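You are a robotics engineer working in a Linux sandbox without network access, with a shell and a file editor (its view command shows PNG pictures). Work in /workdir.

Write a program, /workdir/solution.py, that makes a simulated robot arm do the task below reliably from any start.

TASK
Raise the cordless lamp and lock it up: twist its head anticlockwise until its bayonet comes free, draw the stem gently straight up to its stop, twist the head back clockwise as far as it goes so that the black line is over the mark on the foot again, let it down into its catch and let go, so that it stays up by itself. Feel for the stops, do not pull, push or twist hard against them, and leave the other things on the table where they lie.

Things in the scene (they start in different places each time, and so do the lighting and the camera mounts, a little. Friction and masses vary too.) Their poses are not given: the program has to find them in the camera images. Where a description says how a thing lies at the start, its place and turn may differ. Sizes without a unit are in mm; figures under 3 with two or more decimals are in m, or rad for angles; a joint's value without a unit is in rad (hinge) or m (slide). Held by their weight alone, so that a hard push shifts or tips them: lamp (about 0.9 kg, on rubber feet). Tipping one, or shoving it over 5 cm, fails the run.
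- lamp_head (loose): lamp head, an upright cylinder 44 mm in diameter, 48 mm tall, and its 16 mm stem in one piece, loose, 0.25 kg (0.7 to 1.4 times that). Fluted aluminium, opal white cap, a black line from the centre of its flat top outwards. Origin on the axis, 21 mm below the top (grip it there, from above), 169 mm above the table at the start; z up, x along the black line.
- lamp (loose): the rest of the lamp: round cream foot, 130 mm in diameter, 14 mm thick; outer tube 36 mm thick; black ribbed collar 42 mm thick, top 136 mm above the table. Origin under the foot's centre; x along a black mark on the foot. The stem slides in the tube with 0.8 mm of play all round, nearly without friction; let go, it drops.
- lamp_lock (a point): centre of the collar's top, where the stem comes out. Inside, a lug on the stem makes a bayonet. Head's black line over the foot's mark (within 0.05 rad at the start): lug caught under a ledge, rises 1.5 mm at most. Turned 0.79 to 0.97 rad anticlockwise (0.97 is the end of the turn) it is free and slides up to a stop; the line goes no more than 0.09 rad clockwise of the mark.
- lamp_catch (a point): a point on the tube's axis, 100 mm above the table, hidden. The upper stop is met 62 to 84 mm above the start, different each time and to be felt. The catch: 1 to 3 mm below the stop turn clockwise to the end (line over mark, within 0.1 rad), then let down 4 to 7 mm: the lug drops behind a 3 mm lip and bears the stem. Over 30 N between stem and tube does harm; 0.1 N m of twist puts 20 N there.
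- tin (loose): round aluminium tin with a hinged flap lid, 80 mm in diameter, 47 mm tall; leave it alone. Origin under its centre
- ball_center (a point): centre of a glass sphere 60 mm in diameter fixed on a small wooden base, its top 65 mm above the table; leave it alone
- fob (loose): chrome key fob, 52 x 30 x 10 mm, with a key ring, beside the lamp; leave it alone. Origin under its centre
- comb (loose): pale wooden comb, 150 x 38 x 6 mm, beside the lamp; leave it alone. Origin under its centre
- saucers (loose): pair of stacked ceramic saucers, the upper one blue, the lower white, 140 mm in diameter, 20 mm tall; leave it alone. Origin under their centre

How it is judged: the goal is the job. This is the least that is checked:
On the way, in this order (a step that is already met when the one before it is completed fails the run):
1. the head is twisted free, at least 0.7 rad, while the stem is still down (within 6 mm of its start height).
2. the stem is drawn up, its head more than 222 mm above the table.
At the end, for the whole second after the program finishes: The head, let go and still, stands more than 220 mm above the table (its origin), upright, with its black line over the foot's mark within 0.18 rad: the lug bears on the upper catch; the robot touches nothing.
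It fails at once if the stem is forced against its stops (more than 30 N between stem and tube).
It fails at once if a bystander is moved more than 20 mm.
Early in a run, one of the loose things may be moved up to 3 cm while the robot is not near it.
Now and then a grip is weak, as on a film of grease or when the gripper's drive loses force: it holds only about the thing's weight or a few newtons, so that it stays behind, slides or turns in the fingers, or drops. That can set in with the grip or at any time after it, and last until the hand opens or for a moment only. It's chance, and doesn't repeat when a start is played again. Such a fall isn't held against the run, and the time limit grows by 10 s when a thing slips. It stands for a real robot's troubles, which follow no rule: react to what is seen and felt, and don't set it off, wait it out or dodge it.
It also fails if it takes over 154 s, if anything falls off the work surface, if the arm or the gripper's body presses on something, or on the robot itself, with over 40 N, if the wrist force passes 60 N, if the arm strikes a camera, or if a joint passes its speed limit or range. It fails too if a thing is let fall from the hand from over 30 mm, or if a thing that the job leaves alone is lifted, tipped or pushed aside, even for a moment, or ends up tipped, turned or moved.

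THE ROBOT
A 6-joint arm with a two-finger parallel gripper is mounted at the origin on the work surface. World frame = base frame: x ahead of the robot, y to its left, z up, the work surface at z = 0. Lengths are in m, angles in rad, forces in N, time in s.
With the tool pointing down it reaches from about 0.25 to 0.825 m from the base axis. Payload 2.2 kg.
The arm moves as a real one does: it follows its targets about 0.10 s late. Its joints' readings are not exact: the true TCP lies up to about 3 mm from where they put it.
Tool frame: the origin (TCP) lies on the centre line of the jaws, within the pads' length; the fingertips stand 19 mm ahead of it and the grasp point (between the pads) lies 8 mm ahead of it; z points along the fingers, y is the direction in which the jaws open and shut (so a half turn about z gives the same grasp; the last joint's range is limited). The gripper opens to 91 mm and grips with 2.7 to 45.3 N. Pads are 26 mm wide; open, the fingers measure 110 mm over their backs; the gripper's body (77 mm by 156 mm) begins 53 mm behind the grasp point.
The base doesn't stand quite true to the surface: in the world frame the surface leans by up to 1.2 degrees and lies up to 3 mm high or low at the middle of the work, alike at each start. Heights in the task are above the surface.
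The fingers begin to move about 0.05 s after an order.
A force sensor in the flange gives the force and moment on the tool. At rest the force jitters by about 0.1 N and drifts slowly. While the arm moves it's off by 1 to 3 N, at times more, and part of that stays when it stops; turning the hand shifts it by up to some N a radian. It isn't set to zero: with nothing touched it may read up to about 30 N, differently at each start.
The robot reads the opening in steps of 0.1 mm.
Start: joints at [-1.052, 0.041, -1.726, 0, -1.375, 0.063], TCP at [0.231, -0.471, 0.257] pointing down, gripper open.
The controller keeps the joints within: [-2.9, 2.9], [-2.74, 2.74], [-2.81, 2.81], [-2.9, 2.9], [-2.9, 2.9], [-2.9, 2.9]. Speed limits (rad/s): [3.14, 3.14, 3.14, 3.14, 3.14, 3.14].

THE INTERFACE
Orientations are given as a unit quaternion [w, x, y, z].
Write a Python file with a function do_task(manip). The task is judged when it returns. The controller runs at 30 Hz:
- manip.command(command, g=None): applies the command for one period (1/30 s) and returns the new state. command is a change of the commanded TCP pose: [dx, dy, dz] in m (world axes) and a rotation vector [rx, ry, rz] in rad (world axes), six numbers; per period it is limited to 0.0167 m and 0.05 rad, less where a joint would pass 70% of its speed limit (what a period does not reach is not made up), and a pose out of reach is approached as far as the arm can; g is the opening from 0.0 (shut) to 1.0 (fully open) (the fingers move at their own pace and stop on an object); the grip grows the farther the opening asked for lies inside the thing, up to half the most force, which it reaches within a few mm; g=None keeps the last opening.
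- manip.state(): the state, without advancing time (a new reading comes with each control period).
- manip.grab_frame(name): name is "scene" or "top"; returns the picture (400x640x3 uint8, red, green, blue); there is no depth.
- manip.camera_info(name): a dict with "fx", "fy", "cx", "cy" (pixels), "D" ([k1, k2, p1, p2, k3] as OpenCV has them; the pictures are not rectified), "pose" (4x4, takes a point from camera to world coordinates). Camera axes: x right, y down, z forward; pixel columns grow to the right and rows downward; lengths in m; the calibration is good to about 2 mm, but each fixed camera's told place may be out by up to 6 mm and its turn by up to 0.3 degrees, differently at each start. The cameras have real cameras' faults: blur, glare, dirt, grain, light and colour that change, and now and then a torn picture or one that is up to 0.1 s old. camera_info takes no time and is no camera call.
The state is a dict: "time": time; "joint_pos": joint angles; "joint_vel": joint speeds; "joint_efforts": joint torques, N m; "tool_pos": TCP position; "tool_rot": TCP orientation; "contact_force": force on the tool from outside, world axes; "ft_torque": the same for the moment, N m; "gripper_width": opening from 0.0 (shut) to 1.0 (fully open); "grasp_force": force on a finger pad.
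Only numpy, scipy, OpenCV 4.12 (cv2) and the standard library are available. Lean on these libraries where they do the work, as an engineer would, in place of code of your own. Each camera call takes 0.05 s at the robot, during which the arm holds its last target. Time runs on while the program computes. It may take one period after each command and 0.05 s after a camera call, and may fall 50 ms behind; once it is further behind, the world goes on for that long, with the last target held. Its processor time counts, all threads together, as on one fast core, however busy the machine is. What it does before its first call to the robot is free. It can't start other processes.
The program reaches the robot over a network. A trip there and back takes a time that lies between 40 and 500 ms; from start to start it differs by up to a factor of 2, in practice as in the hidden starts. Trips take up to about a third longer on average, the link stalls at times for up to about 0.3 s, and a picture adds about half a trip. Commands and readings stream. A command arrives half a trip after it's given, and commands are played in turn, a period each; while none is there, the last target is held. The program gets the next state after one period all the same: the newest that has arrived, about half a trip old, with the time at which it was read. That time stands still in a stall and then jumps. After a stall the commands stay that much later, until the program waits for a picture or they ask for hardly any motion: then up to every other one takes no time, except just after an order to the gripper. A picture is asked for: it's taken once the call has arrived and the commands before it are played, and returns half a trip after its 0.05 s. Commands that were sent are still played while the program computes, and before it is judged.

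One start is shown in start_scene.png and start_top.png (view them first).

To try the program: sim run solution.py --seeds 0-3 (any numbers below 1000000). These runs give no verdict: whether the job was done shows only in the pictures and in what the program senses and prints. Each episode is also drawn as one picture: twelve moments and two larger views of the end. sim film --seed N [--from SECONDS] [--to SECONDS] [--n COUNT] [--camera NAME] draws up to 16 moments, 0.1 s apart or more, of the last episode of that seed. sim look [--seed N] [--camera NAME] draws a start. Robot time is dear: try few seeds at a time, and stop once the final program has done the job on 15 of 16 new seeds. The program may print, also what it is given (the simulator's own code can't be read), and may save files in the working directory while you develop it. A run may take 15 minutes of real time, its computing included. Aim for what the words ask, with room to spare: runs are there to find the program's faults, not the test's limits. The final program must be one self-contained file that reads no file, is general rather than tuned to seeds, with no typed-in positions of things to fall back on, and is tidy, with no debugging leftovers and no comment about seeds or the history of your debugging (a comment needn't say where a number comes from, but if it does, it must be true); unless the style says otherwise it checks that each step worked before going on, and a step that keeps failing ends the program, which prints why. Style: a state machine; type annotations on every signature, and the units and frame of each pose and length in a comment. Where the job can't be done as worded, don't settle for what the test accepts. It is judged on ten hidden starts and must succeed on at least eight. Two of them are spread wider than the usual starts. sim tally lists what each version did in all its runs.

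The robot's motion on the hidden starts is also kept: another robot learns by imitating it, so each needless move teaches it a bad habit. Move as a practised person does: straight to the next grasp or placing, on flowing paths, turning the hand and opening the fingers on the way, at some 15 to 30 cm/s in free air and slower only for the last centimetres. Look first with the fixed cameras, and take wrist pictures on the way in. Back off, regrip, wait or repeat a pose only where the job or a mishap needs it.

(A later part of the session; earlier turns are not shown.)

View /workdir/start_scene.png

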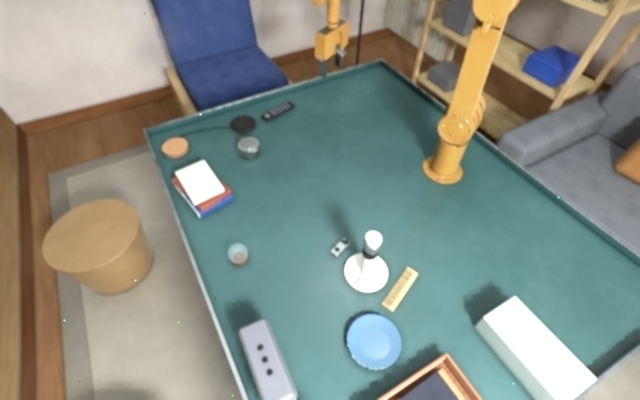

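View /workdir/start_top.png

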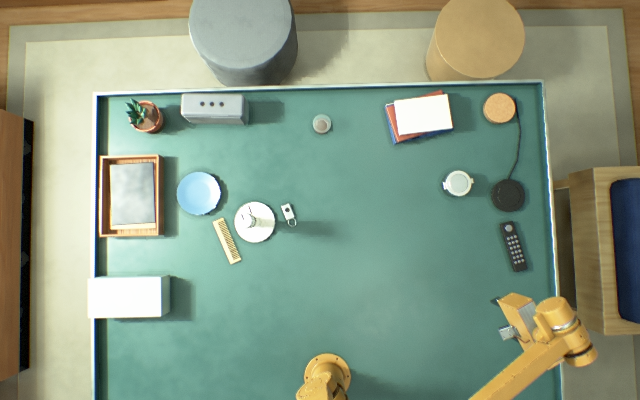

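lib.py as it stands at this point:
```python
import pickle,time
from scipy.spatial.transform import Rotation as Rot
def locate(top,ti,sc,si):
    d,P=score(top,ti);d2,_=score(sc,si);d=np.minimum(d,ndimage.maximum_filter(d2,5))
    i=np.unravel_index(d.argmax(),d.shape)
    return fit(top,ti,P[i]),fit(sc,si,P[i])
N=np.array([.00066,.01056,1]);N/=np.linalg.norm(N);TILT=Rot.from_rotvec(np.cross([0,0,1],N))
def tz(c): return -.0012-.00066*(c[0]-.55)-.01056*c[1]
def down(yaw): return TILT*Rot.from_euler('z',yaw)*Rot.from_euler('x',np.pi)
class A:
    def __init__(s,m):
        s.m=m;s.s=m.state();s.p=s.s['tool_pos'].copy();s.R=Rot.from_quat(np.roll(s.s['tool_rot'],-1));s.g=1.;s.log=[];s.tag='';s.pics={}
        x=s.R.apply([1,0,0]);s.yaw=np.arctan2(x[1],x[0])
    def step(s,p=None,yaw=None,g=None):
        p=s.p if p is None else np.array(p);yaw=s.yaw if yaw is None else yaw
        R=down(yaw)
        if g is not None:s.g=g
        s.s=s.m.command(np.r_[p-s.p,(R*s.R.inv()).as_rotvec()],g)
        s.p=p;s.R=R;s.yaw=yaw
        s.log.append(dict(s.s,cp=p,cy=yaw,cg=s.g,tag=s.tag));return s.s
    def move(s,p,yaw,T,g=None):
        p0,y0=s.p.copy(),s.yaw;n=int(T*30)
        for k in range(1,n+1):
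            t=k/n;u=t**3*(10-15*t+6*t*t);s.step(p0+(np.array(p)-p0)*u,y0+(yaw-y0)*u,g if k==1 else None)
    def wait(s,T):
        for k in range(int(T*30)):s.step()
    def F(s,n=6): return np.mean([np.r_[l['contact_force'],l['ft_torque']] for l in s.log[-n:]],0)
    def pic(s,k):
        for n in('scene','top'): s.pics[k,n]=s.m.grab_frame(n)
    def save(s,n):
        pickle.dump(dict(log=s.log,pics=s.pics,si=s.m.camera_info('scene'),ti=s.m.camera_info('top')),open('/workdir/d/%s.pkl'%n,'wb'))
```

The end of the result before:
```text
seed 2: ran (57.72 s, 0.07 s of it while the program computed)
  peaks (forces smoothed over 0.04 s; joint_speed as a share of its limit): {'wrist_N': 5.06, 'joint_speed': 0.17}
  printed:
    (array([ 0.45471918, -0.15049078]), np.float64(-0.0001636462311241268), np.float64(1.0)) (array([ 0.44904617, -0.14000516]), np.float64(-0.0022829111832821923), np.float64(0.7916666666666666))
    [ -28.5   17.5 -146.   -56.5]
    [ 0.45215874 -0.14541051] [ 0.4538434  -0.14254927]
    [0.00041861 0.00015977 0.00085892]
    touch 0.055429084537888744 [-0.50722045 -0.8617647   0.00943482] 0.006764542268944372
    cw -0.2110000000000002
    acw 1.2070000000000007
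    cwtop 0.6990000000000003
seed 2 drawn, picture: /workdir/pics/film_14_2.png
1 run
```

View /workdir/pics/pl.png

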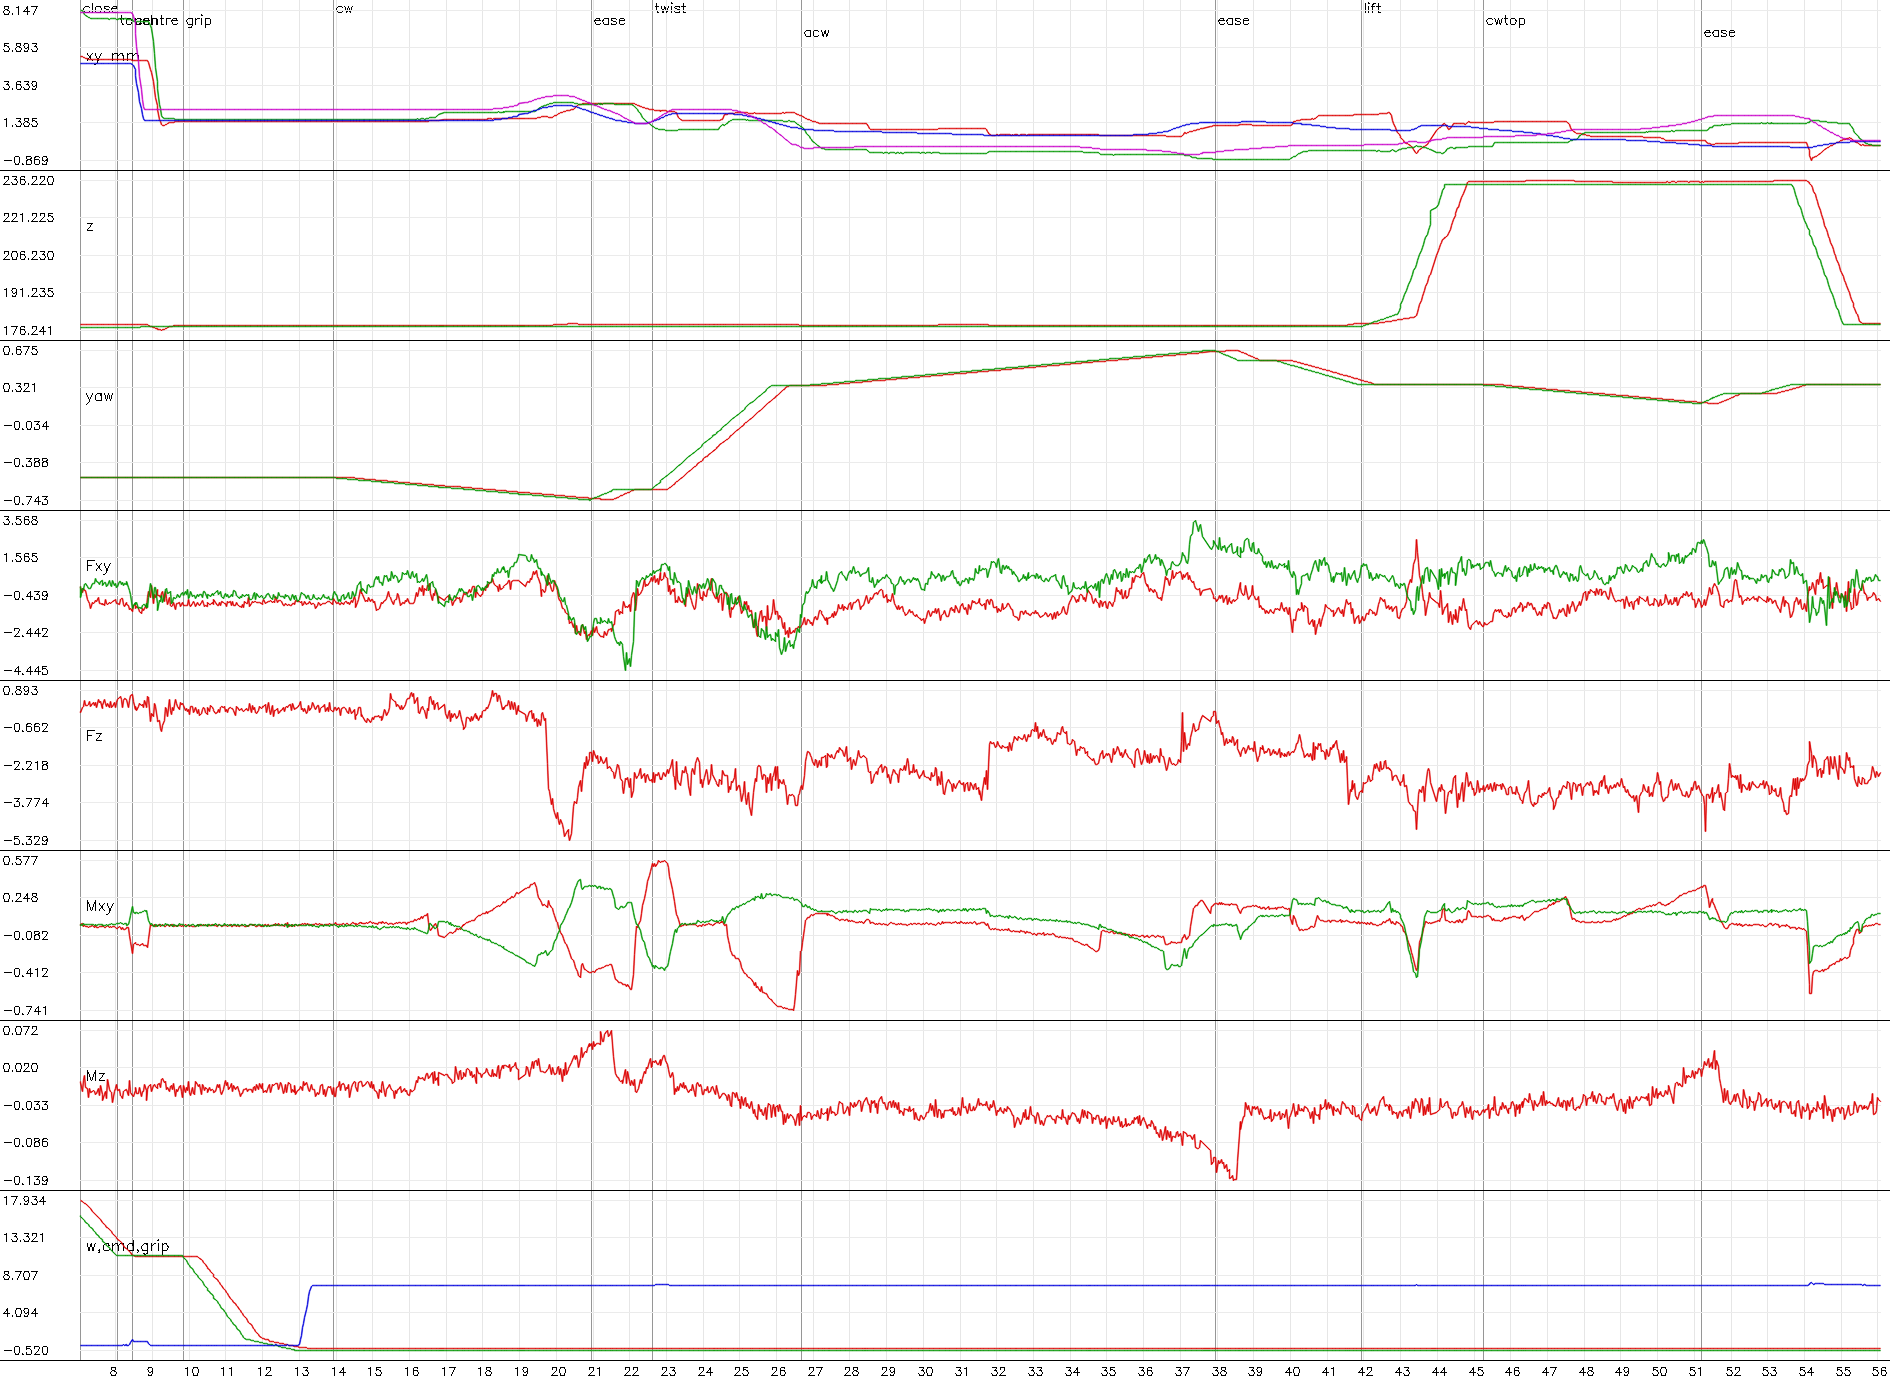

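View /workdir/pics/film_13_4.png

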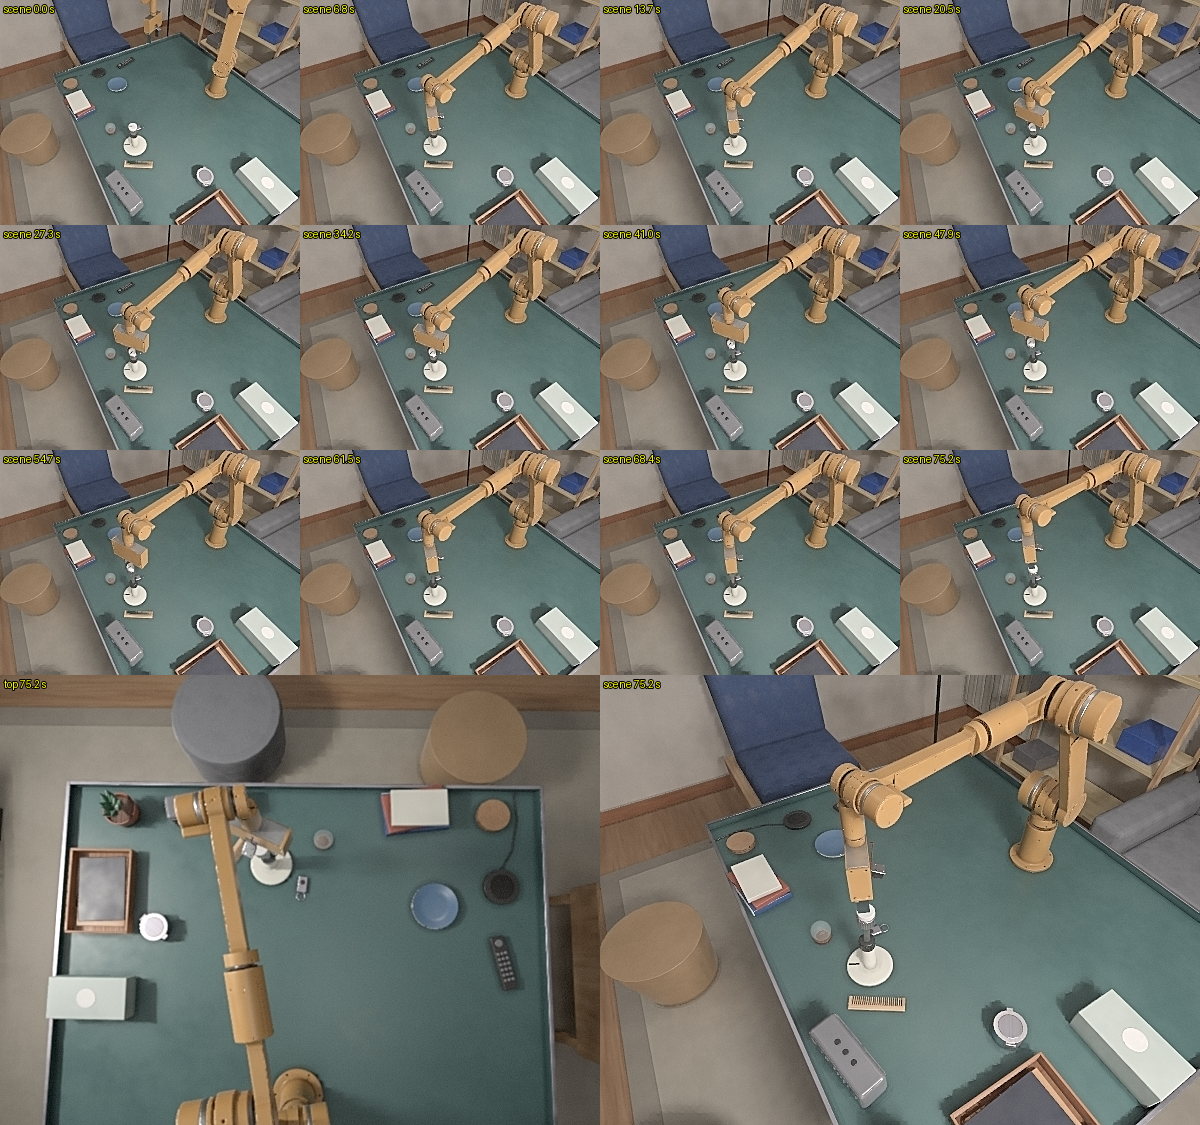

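```bash
cd /workdir; cat > solution.py <<'E'
"""Raise the cordless lamp's head and lock it in its upper catch.

The top camera finds the lamp's foot.  With the hand above the lamp, one scene
picture shows foot and hand together, which cancels most of the camera's and
the arm's errors.  The rest is done by touch: the hand gives way to side
forces, and near a stop its target is never more than a short lead ahead of
the arm, so the network's delay cannot drive it hard into the stop.

Units are m, rad, s, N and N m.  Positions are in the world (base) frame unless
a comment says otherwise.  A "height" runs along the table's normal, from the
table; a "yaw" is the heading of the tool's x axis, anticlockwise from above.
"""
from __future__ import annotations

from collections import Counter, deque
from dataclasses import dataclass
from enum import Enum, auto
from typing import Any, Callable

import cv2
import numpy as np
from scipy import ndimage, optimize
from scipy.spatial.transform import Rotation

Array = np.ndarray
PERIOD = 1 / 30  # s

# The table's plane under this robot, measured by touching it with the fingertips.
TABLE_Z0 = -0.00084  # m, world z at x = y = 0
TABLE_SLOPE = np.array([-0.00066, -0.01056])  # dz/dx, dz/dy
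UP = np.append(-TABLE_SLOPE, 1.0) / np.hypot(1.0, np.linalg.norm(TABLE_SLOPE))

# The robot; lengths in m, tool frame.
REACH = (0.25, 0.825)  # from the base axis
FULL_OPENING = 0.091
GRASP_AHEAD = 0.008  # grasp point ahead of the TCP
SENSOR_LEVER = 0.21  # force sensor to grasp point
BODY_END_Y = -0.078  # plane of one end face of the gripper's yellow body
BODY_END_SIZE = np.array([0.045, 0.090])  # that face, along x and z
BODY_END_CENTRE = np.array([0.0, -0.111])  # its centre, x and z

# The lamp; lengths in m, heights above the table, turns in rad from the foot's mark.
FOOT_RADIUS = 0.065
FOOT_RIM = (0.002, 0.014)  # heights of the rim's lower and upper edge
HEAD_WIDTH = 0.044
HEAD_PLAY = 0.0012  # sideways, either way
CAP_ABOVE_GRIP = 0.021
GRIP_HEIGHT = 0.169 + GRASP_AHEAD  # TCP height that grips the lowered head
HOVER_HEIGHT = GRIP_HEIGHT + 0.058  # TCP height with the fingertips clear of it
FREE_TURN = 0.88  # middle of the upright slot
LIP_TURN = 0.66  # the lug is surely over the lip
STOP_RISE = (0.062, 0.084)  # range of the upper stop above the start
BELOW_STOP = 0.002  # where the head is turned back
CATCH_DROP = (0.003, 0.010)  # let-down that means the lug is behind the lip

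# Handling.
CLEAR_OPENING = 0.076  # m, passes over the head
GRIP_OPENING = HEAD_WIDTH - 0.0007  # m, about 10 N a pad
FEEL_LEAD = 0.0018  # m, target ahead of the arm when feeling up or down
FEEL_TURN_LEAD = 0.04  # rad, the same when feeling for the end of a turn
END_TORQUE = 0.03  # N m, the end of a turn
END_EASE = 0.11  # rad, the give of play and pads at the end of a turn
BLOCKED_PULL = 6.5  # N, more than the head's weight, less than the whole lamp's
MAX_TRIES = 4  # of any one step
TIME_LIMIT = 140.0  # s, no step is begun after this


# --------------------------------------------------------------------------- geometry

def on_table(xy: Array, height: float | Array = 0.0) -> Array:
    """World points (m) `height` (m) along the table's normal above world xy (m)."""
    z = TABLE_Z0 + xy @ TABLE_SLOPE
    return np.concatenate([xy, z[..., None]], -1) + np.multiply.outer(height, UP)


def tool_rotation(yaw: float) -> Rotation:
    """Tool-to-world rotation, pointing squarely at the table, at `yaw` (rad)."""
    lean = Rotation.from_rotvec(np.cross([0.0, 0.0, 1.0], UP))
    return lean * Rotation.from_euler("xz", [np.pi, yaw])


def heading(angle: float | Array) -> Array:
    """Unit vectors in world xy at `angle` (rad)."""
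    return np.stack([np.cos(angle), np.sin(angle)], -1)


def ease(fraction: float) -> float:
    """Minimum-jerk progress, 0 to 1."""
    t = min(max(fraction, 0.0), 1.0)
    return t ** 3 * (10 - 15 * t + 6 * t * t)


# --------------------------------------------------------------------------- vision

class View:
    """One picture, read at world points."""

    def __init__(self, manip: Any, name: str) -> None:
        info = manip.camera_info(name)
        rgb = manip.grab_frame(name).astype(np.float32)
        self.white = rgb.min(axis=2)
        self.yellow = rgb[..., 0] - rgb[..., 2]
        self.rotation = np.array(info["pose"])[:3, :3]  # camera to world
        self.place = np.array(info["pose"])[:3, 3]  # m, world
        self.matrix = np.array([[info["fx"], 0, info["cx"]], [0, info["fy"], info["cy"]], [0, 0, 1]])
        self.distortion = np.array(info["D"], float)

    def sample(self, image: Array, points: Array) -> Array:
        """Values of `image` at a 2-D grid of world points (m)."""
        local = (points.reshape(-1, 3) - self.place) @ self.rotation
        pixels = cv2.projectPoints(local, np.zeros(3), np.zeros(3), self.matrix, self.distortion)[0]
        pixels = pixels.reshape(*points.shape[:2], 2).astype(np.float32)
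        return cv2.remap(image, pixels, None, cv2.INTER_LINEAR, borderMode=cv2.BORDER_REPLICATE)


def foot_candidates(view: View, centre: Array, span: float) -> list[Array]:
    """World xy (m) of pale foot-sized discs in reach, within `span` (m) of `centre`, best first."""
    cell = 0.008  # m
    ticks = np.arange(-span - 0.09, span + 0.09, cell)
    offsets = np.stack(np.meshgrid(ticks, ticks), -1)
    xy = centre + offsets
    pale = np.log(view.sample(view.white, on_table(xy, FOOT_RIM[1])) + 10)

    def shifted(by: Array) -> Array:
        """The map as seen `by` (m, world xy) away from each cell."""
        return cv2.warpAffine(pale, np.c_[np.eye(2), -by / cell], pale.shape, borderMode=cv2.BORDER_REPLICATE)

    steps = [shifted(u * (FOOT_RADIUS - 0.013)) - shifted(u * (FOOT_RADIUS + 0.015))
             for u in heading(np.arange(16) * np.pi / 8)]
    score = np.sort(steps, axis=0)[3:11].mean(axis=0)
    distance = np.linalg.norm(xy, axis=-1)
    score[(distance < REACH[0]) | (distance > REACH[1]) | (np.abs(offsets).max(axis=-1) > span)] = 0
    peaks = (score == ndimage.maximum_filter(score, 7)) & (score > 0.1)
    return list(xy[peaks][np.argsort(-score[peaks])[:6]])


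def fit_rim(view: View, xy: Array) -> tuple[Array, float]:
    """Fit the foot's outline near world `xy` (m): its centre, and the share of it that is seen."""
    spokes = heading(np.arange(72) * np.pi / 36)
    model = np.c_[spokes, np.ones(len(spokes))]  # shift in x and y, change of radius
    for span in (0.020, 0.010):
        radii = np.arange(-span, span, 0.0005)
        side_shows = spokes @ (view.place[:2] - xy) > FOOT_RADIUS
        rays = xy + spokes[:, None] * (FOOT_RADIUS + radii)[:, None]
        points = on_table(rays, np.where(side_shows, *FOOT_RIM)[:, None])
        fall = -ndimage.gaussian_filter1d(view.sample(view.white, points), 4, axis=1, order=1, mode="nearest")
        edge, strength = radii[fall.argmax(axis=1)], fall.max(axis=1)
        seen = strength >= 0.4 * max(np.median(strength), 0.0)
        if seen.sum() < len(spokes) / 2:
            return xy, 0.0
        fit = optimize.least_squares(lambda p: (model @ p - edge)[seen], np.zeros(3), loss="cauchy", f_scale=0.001)
        xy = xy + fit.x[:2]
    right_size = -0.004 < fit.x[2] < 0.0025
    return xy, float(right_size * np.sum(np.abs(fit.fun) < 0.0015) / len(spokes))


def find_foot(view: View, centre: Array, span: float, least_seen: float) -> Array | None:
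    """World xy (m) of the lamp's axis at the table, within `span` (m) of `centre`."""
    for guess in foot_candidates(view, centre, span):
        xy, seen = fit_rim(view, guess)
        if seen >= least_seen:
            return xy
    return None


def hand_error(view: View, position: Array, rotation: Rotation) -> Array | None:
    """Where the hand is seen less where it is said to be (m, world), from its body's end face."""
    xs = BODY_END_CENTRE[0] + np.arange(-0.045, 0.045, 0.001)  # m, tool frame
    zs = BODY_END_CENTRE[1] + np.arange(-0.075, 0.075, 0.001)
    face = np.stack(np.broadcast_arrays(xs, BODY_END_Y, zs[:, None]), -1)
    yellow = view.sample(view.yellow, face @ rotation.as_matrix().T + position)

    def band(profile: Array, ticks: Array, size: float) -> float | None:
        """Middle (m) of the yellow band in `profile`, if it is about `size` (m) wide."""
        fine = np.arange(ticks[0], ticks[-1], 0.0002)
        slope = ndimage.gaussian_filter1d(np.interp(fine, ticks, profile), 8, order=1, mode="nearest")
        start, end = fine[slope.argmax()], fine[slope.argmin()]
        return (start + end) / 2 if abs(end - start - size) < 0.12 * size else None

    x = band(yellow[np.abs(zs - BODY_END_CENTRE[1]) < 0.025].mean(axis=0), xs, BODY_END_SIZE[0])
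    if x is None:
        return None
    z = band(yellow[:, np.abs(xs - x) < 0.012].mean(axis=1), zs, BODY_END_SIZE[1])
    if z is None:
        return None
    return rotation.apply([x - BODY_END_CENTRE[0], 0.0, z - BODY_END_CENTRE[1]])


def cap_contrast(view: View, xy: Array, height: float) -> float:
    """How clearly a white cap shows on the axis through world `xy` (m), near `height` (m)."""
    spokes = heading(np.arange(24) * np.pi / 12)
    heights = height + np.arange(-0.012, 0.0121, 0.002)

    def ring(radius: float) -> Array:
        """Log brightness round circles of `radius` (m) at each height."""
        return np.log(view.sample(view.white, on_table(xy + radius * spokes, heights[:, None])) + 10)

    return float(np.quantile(ring(0.014) - ring(0.031), 0.35, axis=1).max())


# --------------------------------------------------------------------------- the arm

@dataclass
class Pose:
    """A TCP pose, pointing at the table."""
    xy: Array  # m, world: where the tool's axis meets the table
    height: float  # m, above the table
    yaw: float  # rad


class Arm:
    """Keeps the commanded pose and what the arm last reported."""

    def __init__(self, manip: Any) -> None:
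        self.manip = manip
        self.state = manip.state()
        self.target = self.pose
        self.opening = FULL_OPENING  # m, commanded
        self.sent_position = np.array(self.state["tool_pos"])  # m, world
        self.sent_rotation = self.rotation  # tool to world
        self.wrenches: deque[Array] = deque(maxlen=60)  # N and N m, world axes
        self.zero = np.zeros(6)  # the wrench of the empty hand

    @property
    def rotation(self) -> Rotation:
        """Reported tool-to-world rotation."""
        return Rotation.from_quat(np.roll(self.state["tool_rot"], -1))

    @property
    def pose(self) -> Pose:
        """Reported pose."""
        position = np.asarray(self.state["tool_pos"])
        height = float((position - on_table(position[:2])) @ UP)
        x_axis = self.rotation.apply([1.0, 0.0, 0.0])
        return Pose((position - height * UP)[:2], height, float(np.arctan2(x_axis[1], x_axis[0])))

    @property
    def turn_lead(self) -> float:
        """Commanded less reported yaw (rad)."""
        return (self.target.yaw - self.pose.yaw + np.pi) % (2 * np.pi) - np.pi

    @property
    def pad_force(self) -> float:
        """Force (N) on a finger pad."""
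        return float(self.state["grasp_force"])

    def wrench(self, count: int = 3) -> Array:
        """Mean of the last readings less the empty hand's (N and N m, world axes)."""
        return np.mean(list(self.wrenches)[-count:], axis=0) - self.zero

    def side_force(self) -> Array:
        """Force (N, world xy) on the fingers, from the moments, which drift far less than the forces."""
        moment = self.wrench()[3:]
        return np.array([-moment[1], moment[0]]) / SENSOR_LEVER

    def tare(self) -> None:
        """Take the present readings as those of the empty hand."""
        self.zero = self.zero + self.wrench(8)

    def step(self) -> None:
        """Command `target` and `opening` for one period."""
        position, rotation = on_table(self.target.xy, self.target.height), tool_rotation(self.target.yaw)
        change = np.r_[position - self.sent_position, (rotation * self.sent_rotation.inv()).as_rotvec()]
        self.sent_position, self.sent_rotation = position, rotation
        self.state = self.manip.command(change, self.opening / FULL_OPENING)
        self.wrenches.append(np.r_[self.state["contact_force"], self.state["ft_torque"]])

    def hold(self, seconds: float) -> None:
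        """Keep the target."""
        for _ in range(round(seconds / PERIOD)):
            self.step()

    def glide(self, goal: Pose, lead_in: float = 0.0) -> None:
        """Move smoothly to `goal`; the sideways part starts `lead_in` (s) before the upright part."""
        start = self.target
        shift, rise, turn = goal.xy - start.xy, goal.height - start.height, goal.yaw - start.yaw
        across = max(0.35 + np.linalg.norm(shift) / 0.22, 0.35 + abs(turn) / 0.9)  # s
        upright = 0.5 + abs(rise) / 0.15  # s
        wait_across, wait_upright = max(-lead_in, 0.0), max(lead_in, 0.0)
        total = max(wait_across + across, wait_upright + upright)
        for k in range(1, int(total / PERIOD) + 2):
            along = ease((k * PERIOD - wait_across) / across)
            up = ease((k * PERIOD - wait_upright) / (total - wait_upright))
            self.target = Pose(start.xy + along * shift, start.height + up * rise, start.yaw + along * turn)
            self.step()

    def look(self, camera: str) -> View:
        """Take a picture, and the state that goes with it."""
        view = View(self.manip, camera)
        self.state = self.manip.state()
        return view

    def adopt_reported_pose(self) -> None:
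        """With the arm at rest, drop the small standing offset between target and report."""
        self.target = Pose(self.pose.xy, self.pose.height, self.target.yaw)
        self.sent_position = on_table(self.target.xy, self.target.height)


# --------------------------------------------------------------------------- the job

class Step(Enum):
    LOOK = auto()
    AIM = auto()
    GRIP = auto()
    UNLOCK = auto()
    RAISE = auto()
    LOCK = auto()
    SEAT = auto()
    CHECK = auto()
    FIND_SLOT = auto()
    SET_DOWN = auto()
    DONE = auto()


class HeadLost(Exception):
    """The head is no longer between the pads."""


class LampJob:
    """The state machine: each step returns the next."""

    def __init__(self, manip: Any) -> None:
        self.arm = Arm(manip)
        self.axis = np.zeros(2)  # m, world xy of the stem's axis at the table
        self.seen_axis = np.zeros(2)  # m, the same as the scene camera sees it
        self.off_centre = 0.0  # m, the head's axis along the tool's x
        self.mark_yaw = 0.0  # rad, the hand's yaw with the line over the mark
        self.grip_height = GRIP_HEIGHT  # m, TCP height of the next grip
        self.stop_height = 0.0  # m, TCP height at the upper stop
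        self.carried = 0.0  # N, world z: the reading with the head hanging free
        self.rise_rate = 0.0  # m/s, commanded
        self.turn_rate = 0.0  # rad/s, commanded
        self.unlocked = False
        self.caught = False  # the end of the turn and the drop into the catch were both felt
        self.trouble = "nothing went wrong"

    def run(self) -> None:
        """Run the steps until the job is done or one of them keeps failing."""
        actions: dict[Step, Callable[[], Step]] = {
            Step.LOOK: self.look, Step.AIM: self.aim, Step.GRIP: self.grip, Step.UNLOCK: self.unlock,
            Step.RAISE: self.raise_head, Step.LOCK: self.lock, Step.SEAT: self.seat, Step.CHECK: self.check,
            Step.FIND_SLOT: self.find_slot, Step.SET_DOWN: self.set_down}
        tries: Counter[Step] = Counter()
        step = Step.LOOK
        while step is not Step.DONE:
            tries[step] += 1
            if tries[step] > MAX_TRIES or self.arm.state["time"] > TIME_LIMIT:
                print(f"Giving up at {step.name}, out of tries or time: {self.trouble}.")
                return
            try:
                step = actions[step]()
            except HeadLost:
                step = self.after_slip(step)
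        print("The head is up and rests in its catch.")

    def retry(self, step: Step, trouble: str) -> Step:
        """Note what went wrong and go on with `step`."""
        self.trouble = trouble
        print(f"{self.arm.state['time']:.1f} s: {trouble}; next {step.name}")
        return step

    # ---- moving with the head in hand

    @property
    def turn(self) -> float:
        """Commanded turn (rad) of the head from the mark."""
        return self.arm.target.yaw - self.mark_yaw

    @property
    def head_is_up(self) -> bool:
        """Whether the next or present grip is on the raised head."""
        return self.grip_height > GRIP_HEIGHT

    def follow(self, rise_rate: float = 0.0, turn_rate: float = 0.0) -> None:
        """One period along (m/s) and about (rad/s) the stem, giving way to side force."""
        arm = self.arm
        force = arm.side_force()
        size = float(np.linalg.norm(force))
        # The joints stick, so the target waits for the arm when it is well ahead of it.
        if size > 0.7 and (arm.target.xy - arm.pose.xy) @ force / size < 0.0013:
            self.axis = self.axis + force / size * min(0.0006 * (size - 0.7), 0.003) * PERIOD
        self.rise_rate, self.turn_rate = rise_rate, turn_rate
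        yaw = arm.target.yaw + turn_rate * PERIOD
        arm.target = Pose(self.axis - self.off_centre * heading(yaw), arm.target.height + rise_rate * PERIOD, yaw)
        arm.step()

    def carry(self, rise_rate: float = 0.0, turn_rate: float = 0.0) -> None:
        """As `follow`, and make sure that the head is still held."""
        self.follow(rise_rate, turn_rate)
        if self.arm.pad_force < 0.1:
            raise HeadLost

    def shift(self, rise: float = 0.0, turn: float = 0.0, seconds: float = 0.4) -> None:
        """Carry the head smoothly by `rise` (m) and `turn` (rad)."""
        count = round(seconds / PERIOD)
        for k in range(count):
            rate = (ease((k + 1) / count) - ease(k / count)) / PERIOD
            self.carry(rise * rate, turn * rate)

    def creep_rate(self, sign: int) -> float:
        """Rate (m/s) for feeling up (+1) or down (-1), within FEEL_LEAD of the arm."""
        lead = sign * (self.arm.target.height - self.arm.pose.height)
        return sign * float(np.clip((FEEL_LEAD - lead) / 0.1, 0.0, 0.004))

    def travel_rate(self, distance: float) -> float:
        """Rate (m/s) that covers `distance` (m, up positive) briskly and ends at a creep."""
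        speed = min(0.06, abs(self.rise_rate) + 0.12 * PERIOD, np.sqrt(0.003 ** 2 + 0.2 * abs(distance)))
        return float(np.copysign(speed, distance))

    def lift_change(self) -> float:
        """Rise (N) of the upward force on the hand over what it was a moment ago."""
        before = np.median([wrench[2] for wrench in list(self.arm.wrenches)[-40:-10]])
        return float(self.arm.wrench()[2] + self.arm.zero[2] - before)

    def turn_to_end(self, sign: int, limit: float, clear: tuple[float, float] | None = None) -> float | None:
        """Turn anticlockwise (+1) or clockwise (-1) until resisted: the turn (rad) at which it is.

        None if `limit` (rad) is reached first.  Nothing is in the way between the `clear` turns (rad).
        """
        arm = self.arm
        trail: list[tuple[float, float]] = []  # reported turn (rad), opposing moment (N m)
        while sign * (limit - self.turn) > 0:
            speed = float(np.clip((FEEL_TURN_LEAD - sign * arm.turn_lead) / 0.1, 0.0, 0.1))
            if clear and clear[0] < self.turn < clear[1]:
                room = min(self.turn - clear[0], clear[1] - self.turn)
                speed = min(0.5, np.sqrt(0.07 ** 2 + 2.0 * room))
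            self.carry(turn_rate=sign * speed)
            reported = self.turn - arm.turn_lead
            trail.append((reported, -sign * arm.wrench(10)[5]))
            # The reading drifts as the hand turns, so only the last stretch is compared.
            free = min(moment for turn, moment in trail if abs(turn - reported) < 0.2)
            if -sign * arm.wrench(4)[5] - free > END_TORQUE:
                return reported
        return None

    def regrip(self, raised: bool) -> None:
        """Open the fingers, for a new grip on the head where it is raised or has come down."""
        self.arm.opening = CLEAR_OPENING
        self.arm.hold(0.3)
        self.grip_height = self.arm.target.height if raised else GRIP_HEIGHT
        if not raised and self.unlocked:
            self.mark_yaw = self.arm.target.yaw - FREE_TURN  # it can only have come down the slot

    def after_slip(self, step: Step) -> Step:
        """Choose how to go on when the head has left the fingers during `step`."""
        self.caught = False
        if step in (Step.LOCK, Step.SEAT) or self.head_is_up:
            return self.retry(Step.CHECK, "the raised head slipped out of the fingers")
        self.regrip(raised=False)
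        return self.retry(Step.GRIP, "the head slipped out of the fingers")

    # ---- the steps

    def look(self) -> Step:
        """Find the lamp from above and bring the hand over it, end on to the scene camera."""
        arm = self.arm
        axis = find_foot(arm.look("top"), np.array([np.mean(REACH), 0.0]), 0.55, 0.6)
        if axis is None:
            return self.retry(Step.LOOK, "the lamp is not seen from above")
        self.axis = axis
        to_camera = np.asarray(arm.manip.camera_info("scene")["pose"])[:2, 3] - axis
        self.mark_yaw = float(np.arctan2(to_camera[1], to_camera[0]) - np.pi / 2)
        arm.opening = CLEAR_OPENING
        arm.glide(Pose(axis, HOVER_HEIGHT, self.mark_yaw))
        arm.hold(0.15)
        return Step.AIM

    def aim(self) -> Step:
        """Measure the lamp against the hand; this also shows if the lamp was moved meanwhile."""
        arm = self.arm
        view = arm.look("scene")
        seen = find_foot(view, self.axis, 0.06, 0.5)
        if seen is None:
            return self.retry(Step.AIM, "the lamp's foot is not seen under the hand")
        error = hand_error(view, np.asarray(arm.state["tool_pos"]), arm.rotation)
        if error is None:
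            return self.retry(Step.AIM, "the hand is not seen clearly")
        # Move the camera until it agrees with the arm, and follow the same ray down to the foot.
        foot = on_table(seen, FOOT_RIM[1])
        ray = foot - view.place
        self.axis = seen + (ray * (error @ UP) / (ray @ UP) - error)[:2]
        self.seen_axis = seen
        arm.adopt_reported_pose()
        return Step.GRIP

    def grip(self) -> Step:
        """Come down round the head, centre on it by the first finger's touch, and grip it."""
        arm = self.arm
        self.off_centre = 0.0
        aside = float(np.linalg.norm(self.axis - arm.target.xy))
        arm.glide(Pose(self.axis, self.grip_height, arm.target.yaw), lead_in=min(aside / 0.08, 0.5))
        while arm.pad_force < 0.01 and arm.opening > HEAD_WIDTH + 0.001:
            arm.tare()
            arm.opening -= (0.005 + 3.0 * max(arm.opening - HEAD_WIDTH - 0.011, 0.0)) * PERIOD
            arm.step()
        self.centre()
        while arm.opening > GRIP_OPENING:
            pressing = np.linalg.norm(arm.side_force()) > 1.5
            arm.opening = max(arm.opening - (0.001 if pressing else 0.005) * PERIOD, GRIP_OPENING)
            self.follow()
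        for _ in range(round(1.5 / PERIOD)):
            self.follow()
            width = arm.state["gripper_width"] * FULL_OPENING
            if arm.pad_force > 5.0 and abs(width - HEAD_WIDTH) < 0.002:
                return Step.RAISE if self.unlocked else Step.UNLOCK
        self.regrip(self.head_is_up)
        return self.retry(Step.GRIP, "the grip is weak or misses the head")

    def centre(self) -> None:
        """If one finger presses on the head before the other meets it, move the hand between them."""
        arm = self.arm
        across = heading(arm.target.yaw + np.pi / 2)  # world xy, the way the jaws move
        periods = 0
        while abs(push := float(arm.side_force() @ across)) < 0.3:
            if arm.opening < HEAD_WIDTH + 0.0015:
                return
            periods += 1
            if periods * PERIOD > 0.4:  # first let the orders on their way arrive
                arm.opening -= 0.003 * PERIOD
            arm.step()
        gap = arm.state["gripper_width"] * FULL_OPENING - HEAD_WIDTH
        self.axis = arm.pose.xy + np.sign(push) * (gap / 2 + HEAD_PLAY) * across
        arm.glide(Pose(self.axis, arm.target.height, arm.target.yaw))
        for _ in range(round(1.5 / PERIOD)):
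            if abs((arm.target.xy - arm.pose.xy) @ across) < 0.001:
                break
            arm.step()

    def unlock(self) -> Step:
        """Twist the head to the middle of the slot; raising it shows whether it is free."""
        arm = self.arm
        start_axis, start_yaw = self.axis, arm.target.yaw
        while (rest := FREE_TURN - self.turn) > 0.002:
            cruise = float(np.interp(np.linalg.norm(arm.side_force()), [1.5, 3.5], [0.4, 0.1]))
            speed = min(cruise, np.sqrt(rest))
            self.carry(turn_rate=self.turn_rate + float(np.clip(speed - self.turn_rate, -0.04, 0.03)))
        # How far the hand had to give way tells how far off centre it holds the head.
        swing = heading(arm.target.yaw) - heading(start_yaw)
        self.off_centre = float((start_axis - self.axis) @ swing / max(swing @ swing, 0.5))
        self.axis = arm.target.xy + self.off_centre * heading(arm.target.yaw)
        self.unlocked = True
        return Step.RAISE

    def raise_head(self) -> Step:
        """Draw the stem up to its stop, and come to rest just below it."""
        arm = self.arm
        near_stop = GRIP_HEIGHT + STOP_RISE[0] - 0.004
        ceiling = max(GRIP_HEIGHT + STOP_RISE[1] + 0.006, arm.target.height + 0.012)
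        while arm.pose.height < GRIP_HEIGHT + 0.003:
            self.carry(self.creep_rate(+1))
            if arm.wrench()[2] < -BLOCKED_PULL:
                return self.retry(Step.FIND_SLOT, "the lug is still under its ledge")
        while arm.target.height < near_stop:
            self.carry(self.travel_rate(near_stop - arm.target.height))
            if arm.wrench(6)[2] < -BLOCKED_PULL - 1.0:
                return self.retry(Step.SET_DOWN, "the stem sticks on the way up")
        while arm.pose.height < near_stop - 0.001 or (self.lift_change() > -2.0 and arm.wrench()[2] > -BLOCKED_PULL):
            self.carry(self.creep_rate(+1))
            if arm.target.height > ceiling:
                return self.retry(Step.SET_DOWN, "no upper stop is felt: the head slides in the fingers")
        self.stop_height = arm.pose.height
        self.carried = float(arm.wrench()[2] - self.lift_change())
        self.shift(rise=self.stop_height - BELOW_STOP - arm.target.height, seconds=0.25)
        pull = self.carried - min(wrench[2] - arm.zero[2] for wrench in list(arm.wrenches)[-8:])
        for _ in range(round(3.0 / PERIOD)):
            if arm.pose.height < self.stop_height - BELOW_STOP / 2:
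                break
            self.carry()
            pull = max(pull, self.carried - arm.wrench()[2])
        if pull < 3.0:
            return self.retry(Step.RAISE, "what felt like the upper stop gave way")
        return Step.LOCK

    def lock(self) -> Step:
        """Twist the head clockwise over the lip to the end of its turn, and relax there."""
        if self.head_is_up:  # gripped anew at the top, anywhere over the lip
            end = self.turn_to_end(-1, self.turn - FREE_TURN - 0.3)
        else:
            end = self.turn_to_end(-1, -0.35, clear=(0.02, LIP_TURN))
            if end is not None and end > LIP_TURN - 0.1:
                self.shift(turn=FREE_TURN - self.turn, seconds=0.8)
                return self.retry(Step.RAISE, "the lug meets the side of the lip")
        self.caught = end is not None
        if end is not None:
            self.shift(turn=end + END_EASE - self.turn)
        return Step.SEAT

    def seat(self) -> Step:
        """Let the head down until the catch bears it."""
        arm = self.arm
        start = self.stop_height - BELOW_STOP
        while self.lift_change() < 1.5 and arm.wrench(6)[2] - self.carried < 3.5:
            self.carry(self.creep_rate(-1))
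            if arm.pose.height < start - CATCH_DROP[1]:
                return self.retry(Step.SET_DOWN, "no catch is felt under the lug")
        if self.caught and arm.pose.height < start - CATCH_DROP[0]:
            return Step.CHECK
        self.regrip(raised=True)
        return self.retry(Step.GRIP, "the head rests, but the end of the turn or the drop was not felt")

    def check(self) -> Step:
        """Let go, withdraw, and see that the head has stayed up."""
        arm = self.arm
        self.regrip(raised=True)
        held = arm.target
        away = -0.07 * self.axis / np.linalg.norm(self.axis)  # m, world xy, towards the base
        arm.glide(Pose(held.xy + away, held.height + 0.075, held.yaw), lead_in=-0.4)
        view = arm.look("scene")
        cap_above_tcp = CAP_ABOVE_GRIP - GRASP_AHEAD
        up, down = (cap_contrast(view, self.seen_axis, height + cap_above_tcp) for height in (held.height, GRIP_HEIGHT))
        fallen = down > max(up, 0.3)
        if self.caught and not fallen:
            return Step.DONE
        self.caught = False
        if fallen:
            self.grip_height = GRIP_HEIGHT
            self.mark_yaw = held.yaw - FREE_TURN
        return self.retry(Step.GRIP, "the head has come down again" if fallen else "the head may not be in its catch")

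    def find_slot(self) -> Step:
        """Set the head down, feel for the anticlockwise end, and turn back to the slot's middle."""
        self.shift(rise=GRIP_HEIGHT - self.arm.target.height, seconds=0.25)
        self.shift(seconds=1.5)
        end = self.turn_to_end(+1, self.turn + FREE_TURN + 0.3)
        if end is None:
            self.regrip(raised=False)
            return self.retry(Step.GRIP, "the head turns in the fingers")
        self.mark_yaw += end - END_EASE - 0.07 - FREE_TURN
        self.shift(turn=FREE_TURN - self.turn, seconds=0.8)
        return Step.RAISE

    def set_down(self) -> Step:
        """Lower the head until something bears it, then let go for a fresh grip."""
        arm = self.arm
        start, hanging = arm.pose.height, max(arm.wrench(10)[2], -BLOCKED_PULL / 2)
        near_bottom = GRIP_HEIGHT + 0.025  # the head may have slid this far down the fingers
        while arm.wrench(6)[2] - hanging < 3.0 and arm.pose.height > GRIP_HEIGHT + 0.001:
            hangs_free = arm.pose.height < start - CATCH_DROP[1] and arm.target.height > near_bottom
            self.carry(self.travel_rate(near_bottom - arm.target.height) if hangs_free else self.creep_rate(-1))
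        self.regrip(raised=arm.pose.height > GRIP_HEIGHT + 0.045)
        return Step.GRIP


def do_task(manip: Any) -> None:
    """Raise the lamp's head and lock it up."""
    LampJob(manip).run()
E
cat > wrap.py <<'E'

# ---- development logging
import pickle as _pk, os as _os
class _Rec:
    def __init__(s,m): s.m=m;s.log=[];s.pics=[];s.job=None;s.tag='';s.ev={}
    def state(s): return s.m.state()
    def camera_info(s,n): return s.m.camera_info(n)
    def grab_frame(s,n):
        im=s.m.grab_frame(n);s.pics.append((s.tag,n,im,s.m.state()));return im
    def command(s,c,g=None):
        a=s.job.arm
        g=_fault(s,g)
        st=s.m.command(c,g)
        s.log.append(dict(st,cp=a.sent_position.copy(),cy=a.target.yaw,cg=g,tag=s.tag,axis=s.job.axis.copy(),ecc=s.job.off_centre,zero=a.zero.copy()));return st
def _fault(s,g): return g
def do_task(m):
    r=_Rec(m);j=LampJob(r);r.job=j
    def wrap(n):
        f=getattr(j,n)
        def w():
            r.tag=n;t=j.arm.state['time'];x=f();r.ev.setdefault(n,dict(axis=j.axis.copy(),ecc=j.off_centre,pose=j.arm.pose,mark=j.mark_yaw).copy());r.ev[n]['pose']=vars(j.arm.pose);return x
        setattr(j,n,w)
    for n in 'look aim grip unlock raise_head lock seat check find_slot set_down'.split(): wrap(n)
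    ti=m.camera_info('top');name='r%06d'%int(abs(ti['pose'][0][3])*1e6)
    def save(): _pk.dump(dict(log=r.log,pics=r.pics,ev=r.ev,si=m.camera_info('scene'),ti=ti,stop=j.stop_height),open('/workdir/d/%s.pkl'%name,'wb'))
    print(name)
    try:
        j.run();r.tag='after';T=j.arm.target
        j.arm.glide(Pose(T.xy+np.array([0,-.25]),T.height+.01,T.yaw));j.arm.hold(.2)
        for k in range(3): r.grab_frame('top')
        r.grab_frame('scene')
    finally: save()
E
cat > an.py <<'E'
import pickle,sys,numpy as np,cv2
import solution as S
np.set_printoptions(precision=1,suppress=True,linewidth=220)
class M:
    def __init__(s,o,im):s.o=o;s.im=im
    def camera_info(s,n):return s.o['si' if n=='scene' else 'ti']
    def grab_frame(s,n):return s.im
def view(o,p):return S.View(M(o,p[2]),p[1])
def line(v,c,h,r0,r1,off):
    best=(1e9,)
    A=np.arange(-np.pi,np.pi,.02);r=np.linspace(r0,r1,10)
    for dx in off:
      for dy in off:
        P=S.on_table(c+[dx,dy]+S.heading(A)[:,None]*r[:,None],h);w=v.sample(v.white,P).mean(1)
        if w.min()<best[0]:best=(w.min(),A[w.argmin()])
    return best[1]
def report(n):
    o=pickle.load(open('d/%s.pkl'%n,'rb'));L=o['log'];ev=o['ev'];out=[]
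    tags=[]
    for l in L:
        if not tags or tags[-1][0]!=l['tag']:tags.append((l['tag'],[]))
        tags[-1][1].append(l)
    for t,ls in tags:
        if t in('look','after'):out.append('%s@%.0f'%(t,ls[0]['time']));continue
        W=np.array([np.r_[l['contact_force'],l['ft_torque']]-l['zero'] for l in ls]);k=np.ones(3)/3
        W=np.stack([np.convolve(W[:,i],k,'same') for i in range(6)],1)
        if t=='grip':W=W[[l['grasp_force']>0 for l in ls]]
        if len(W):out.append('%s %.1fs S%.1f Z%.1f/%.1f M%.0f/%.0f'%(t[:5],len(ls)/30,np.hypot(W[:,3],W[:,4]).max()/.21,W[:,2].min(),W[:,2].max(),W[:,5].min()*1e3,W[:,5].max()*1e3))
    print(n,' | '.join(out))
    if 'seat' in ev:
        y=ev['aim']['mark'];B=np.array([S.heading(y),S.heading(y+np.pi/2)]);tr=ev['raise_head']['axis']
        print('   aim err',B@(ev['aim']['axis']-tr)*1e3,'top err',B@(ev['look']['axis']-tr)*1e3,'ecc %.1f stop %.1f drop %.1f endturn %.3f final %.3f'%(ev['unlock']['ecc']*1e3,(o['stop']-S.GRIP_HEIGHT)*1e3,(o['stop']-.002-ev['seat']['pose']['height'])*1e3,min(l['cy'] for l in L if l['tag']=='lock')-y,ev['seat']['pose']['yaw']-y),end=' ')
    ps=[p for p in o['pics'] if p[0]=='after' and p[1]=='top']
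    if ps and 'seat' in ev:
        v=view(o,ps[0]);v.white=np.mean([view(o,p).white for p in ps],0).astype(np.float32)
        c=S.fit_rim(v,ev['aim']['axis'])[0];v0=view(o,o['pics'][0]);c0=S.fit_rim(v0,ev['look']['axis'])[0]
        h=[l for l in L if l['tag']=='seat'][-1]['tool_pos'][2]+.013
        a=line(v,c,h,.003,.018,np.arange(-.004,.0041,.001));m=line(v,c,.014,.035,.056,[0]);m0=line(v0,c0,.014,.035,.056,[0])
        print('line-mark %.2f (mark moved %.2f, foot moved %.1f)'%(a-m,m-m0,np.linalg.norm(c-c0)*1e3),end=' ')
        q=np.arange(-.1,.1,.0008);P=S.on_table(c+np.stack(np.meshgrid(q,-q),-1),.13);cv2.imwrite('d/%s_end.png'%n,v.sample(v.white,P))
    for p in o['pics']:
        if p[0]=='check':
            v=view(o,p);sa=S.find_foot(v,ev['aim']['axis'],.06,.5);h=[l for l in L if l['tag']=='check' and l['time']<p[3]['time']][-1]['cp'][2]-.075
            if sa is not None:print('cap up/down %.2f %.2f'%tuple(S.cap_contrast(v,sa,z+.013) for z in (h,S.GRIP_HEIGHT)),end=' ')
    print()
if __name__=='__main__':
    for n in sys.argv[1:]:report(n)
E
cat > go.sh <<'E'
cat solution.py wrap.py $2 > dev.py; sim run dev.py --seeds $1 > out.txt; grep -v "drawn" out.txt; python3 an.py $(grep -oE '\br[0-9]{6}\b' out.txt)
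E
bash go.sh 0-1
```

```text
seed 0: stopped at 154.01 s: out of time (154.01 s)
  peaks (forces smoothed over 0.04 s; joint_speed as a share of its limit): {'wrist_N': 7.97, 'joint_speed': 0.28}
  printed:
    r473372
seed 1: ran (44.02 s)
  peaks (forces smoothed over 0.04 s; joint_speed as a share of its limit): {'wrist_N': 10.15, 'joint_speed': 0.25}
  printed:
    r455844
    The head is up and rests in its catch.
2 run
Traceback (most recent call last):
  File "/workdir/an.py", line 47, in <module>
    for n in sys.argv[1:]:report(n)
                          ~~~~~~^^^
  File "/workdir/an.py", line 18, in report
    o=pickle.load(open('d/%s.pkl'%n,'rb'));L=o['log'];ev=o['ev'];out=[]
                  ~~~~^^^^^^^^^^^^^^^^^^^
FileNotFoundError: [Errno 2] No such file or directory: 'd/r473372.pkl'
```

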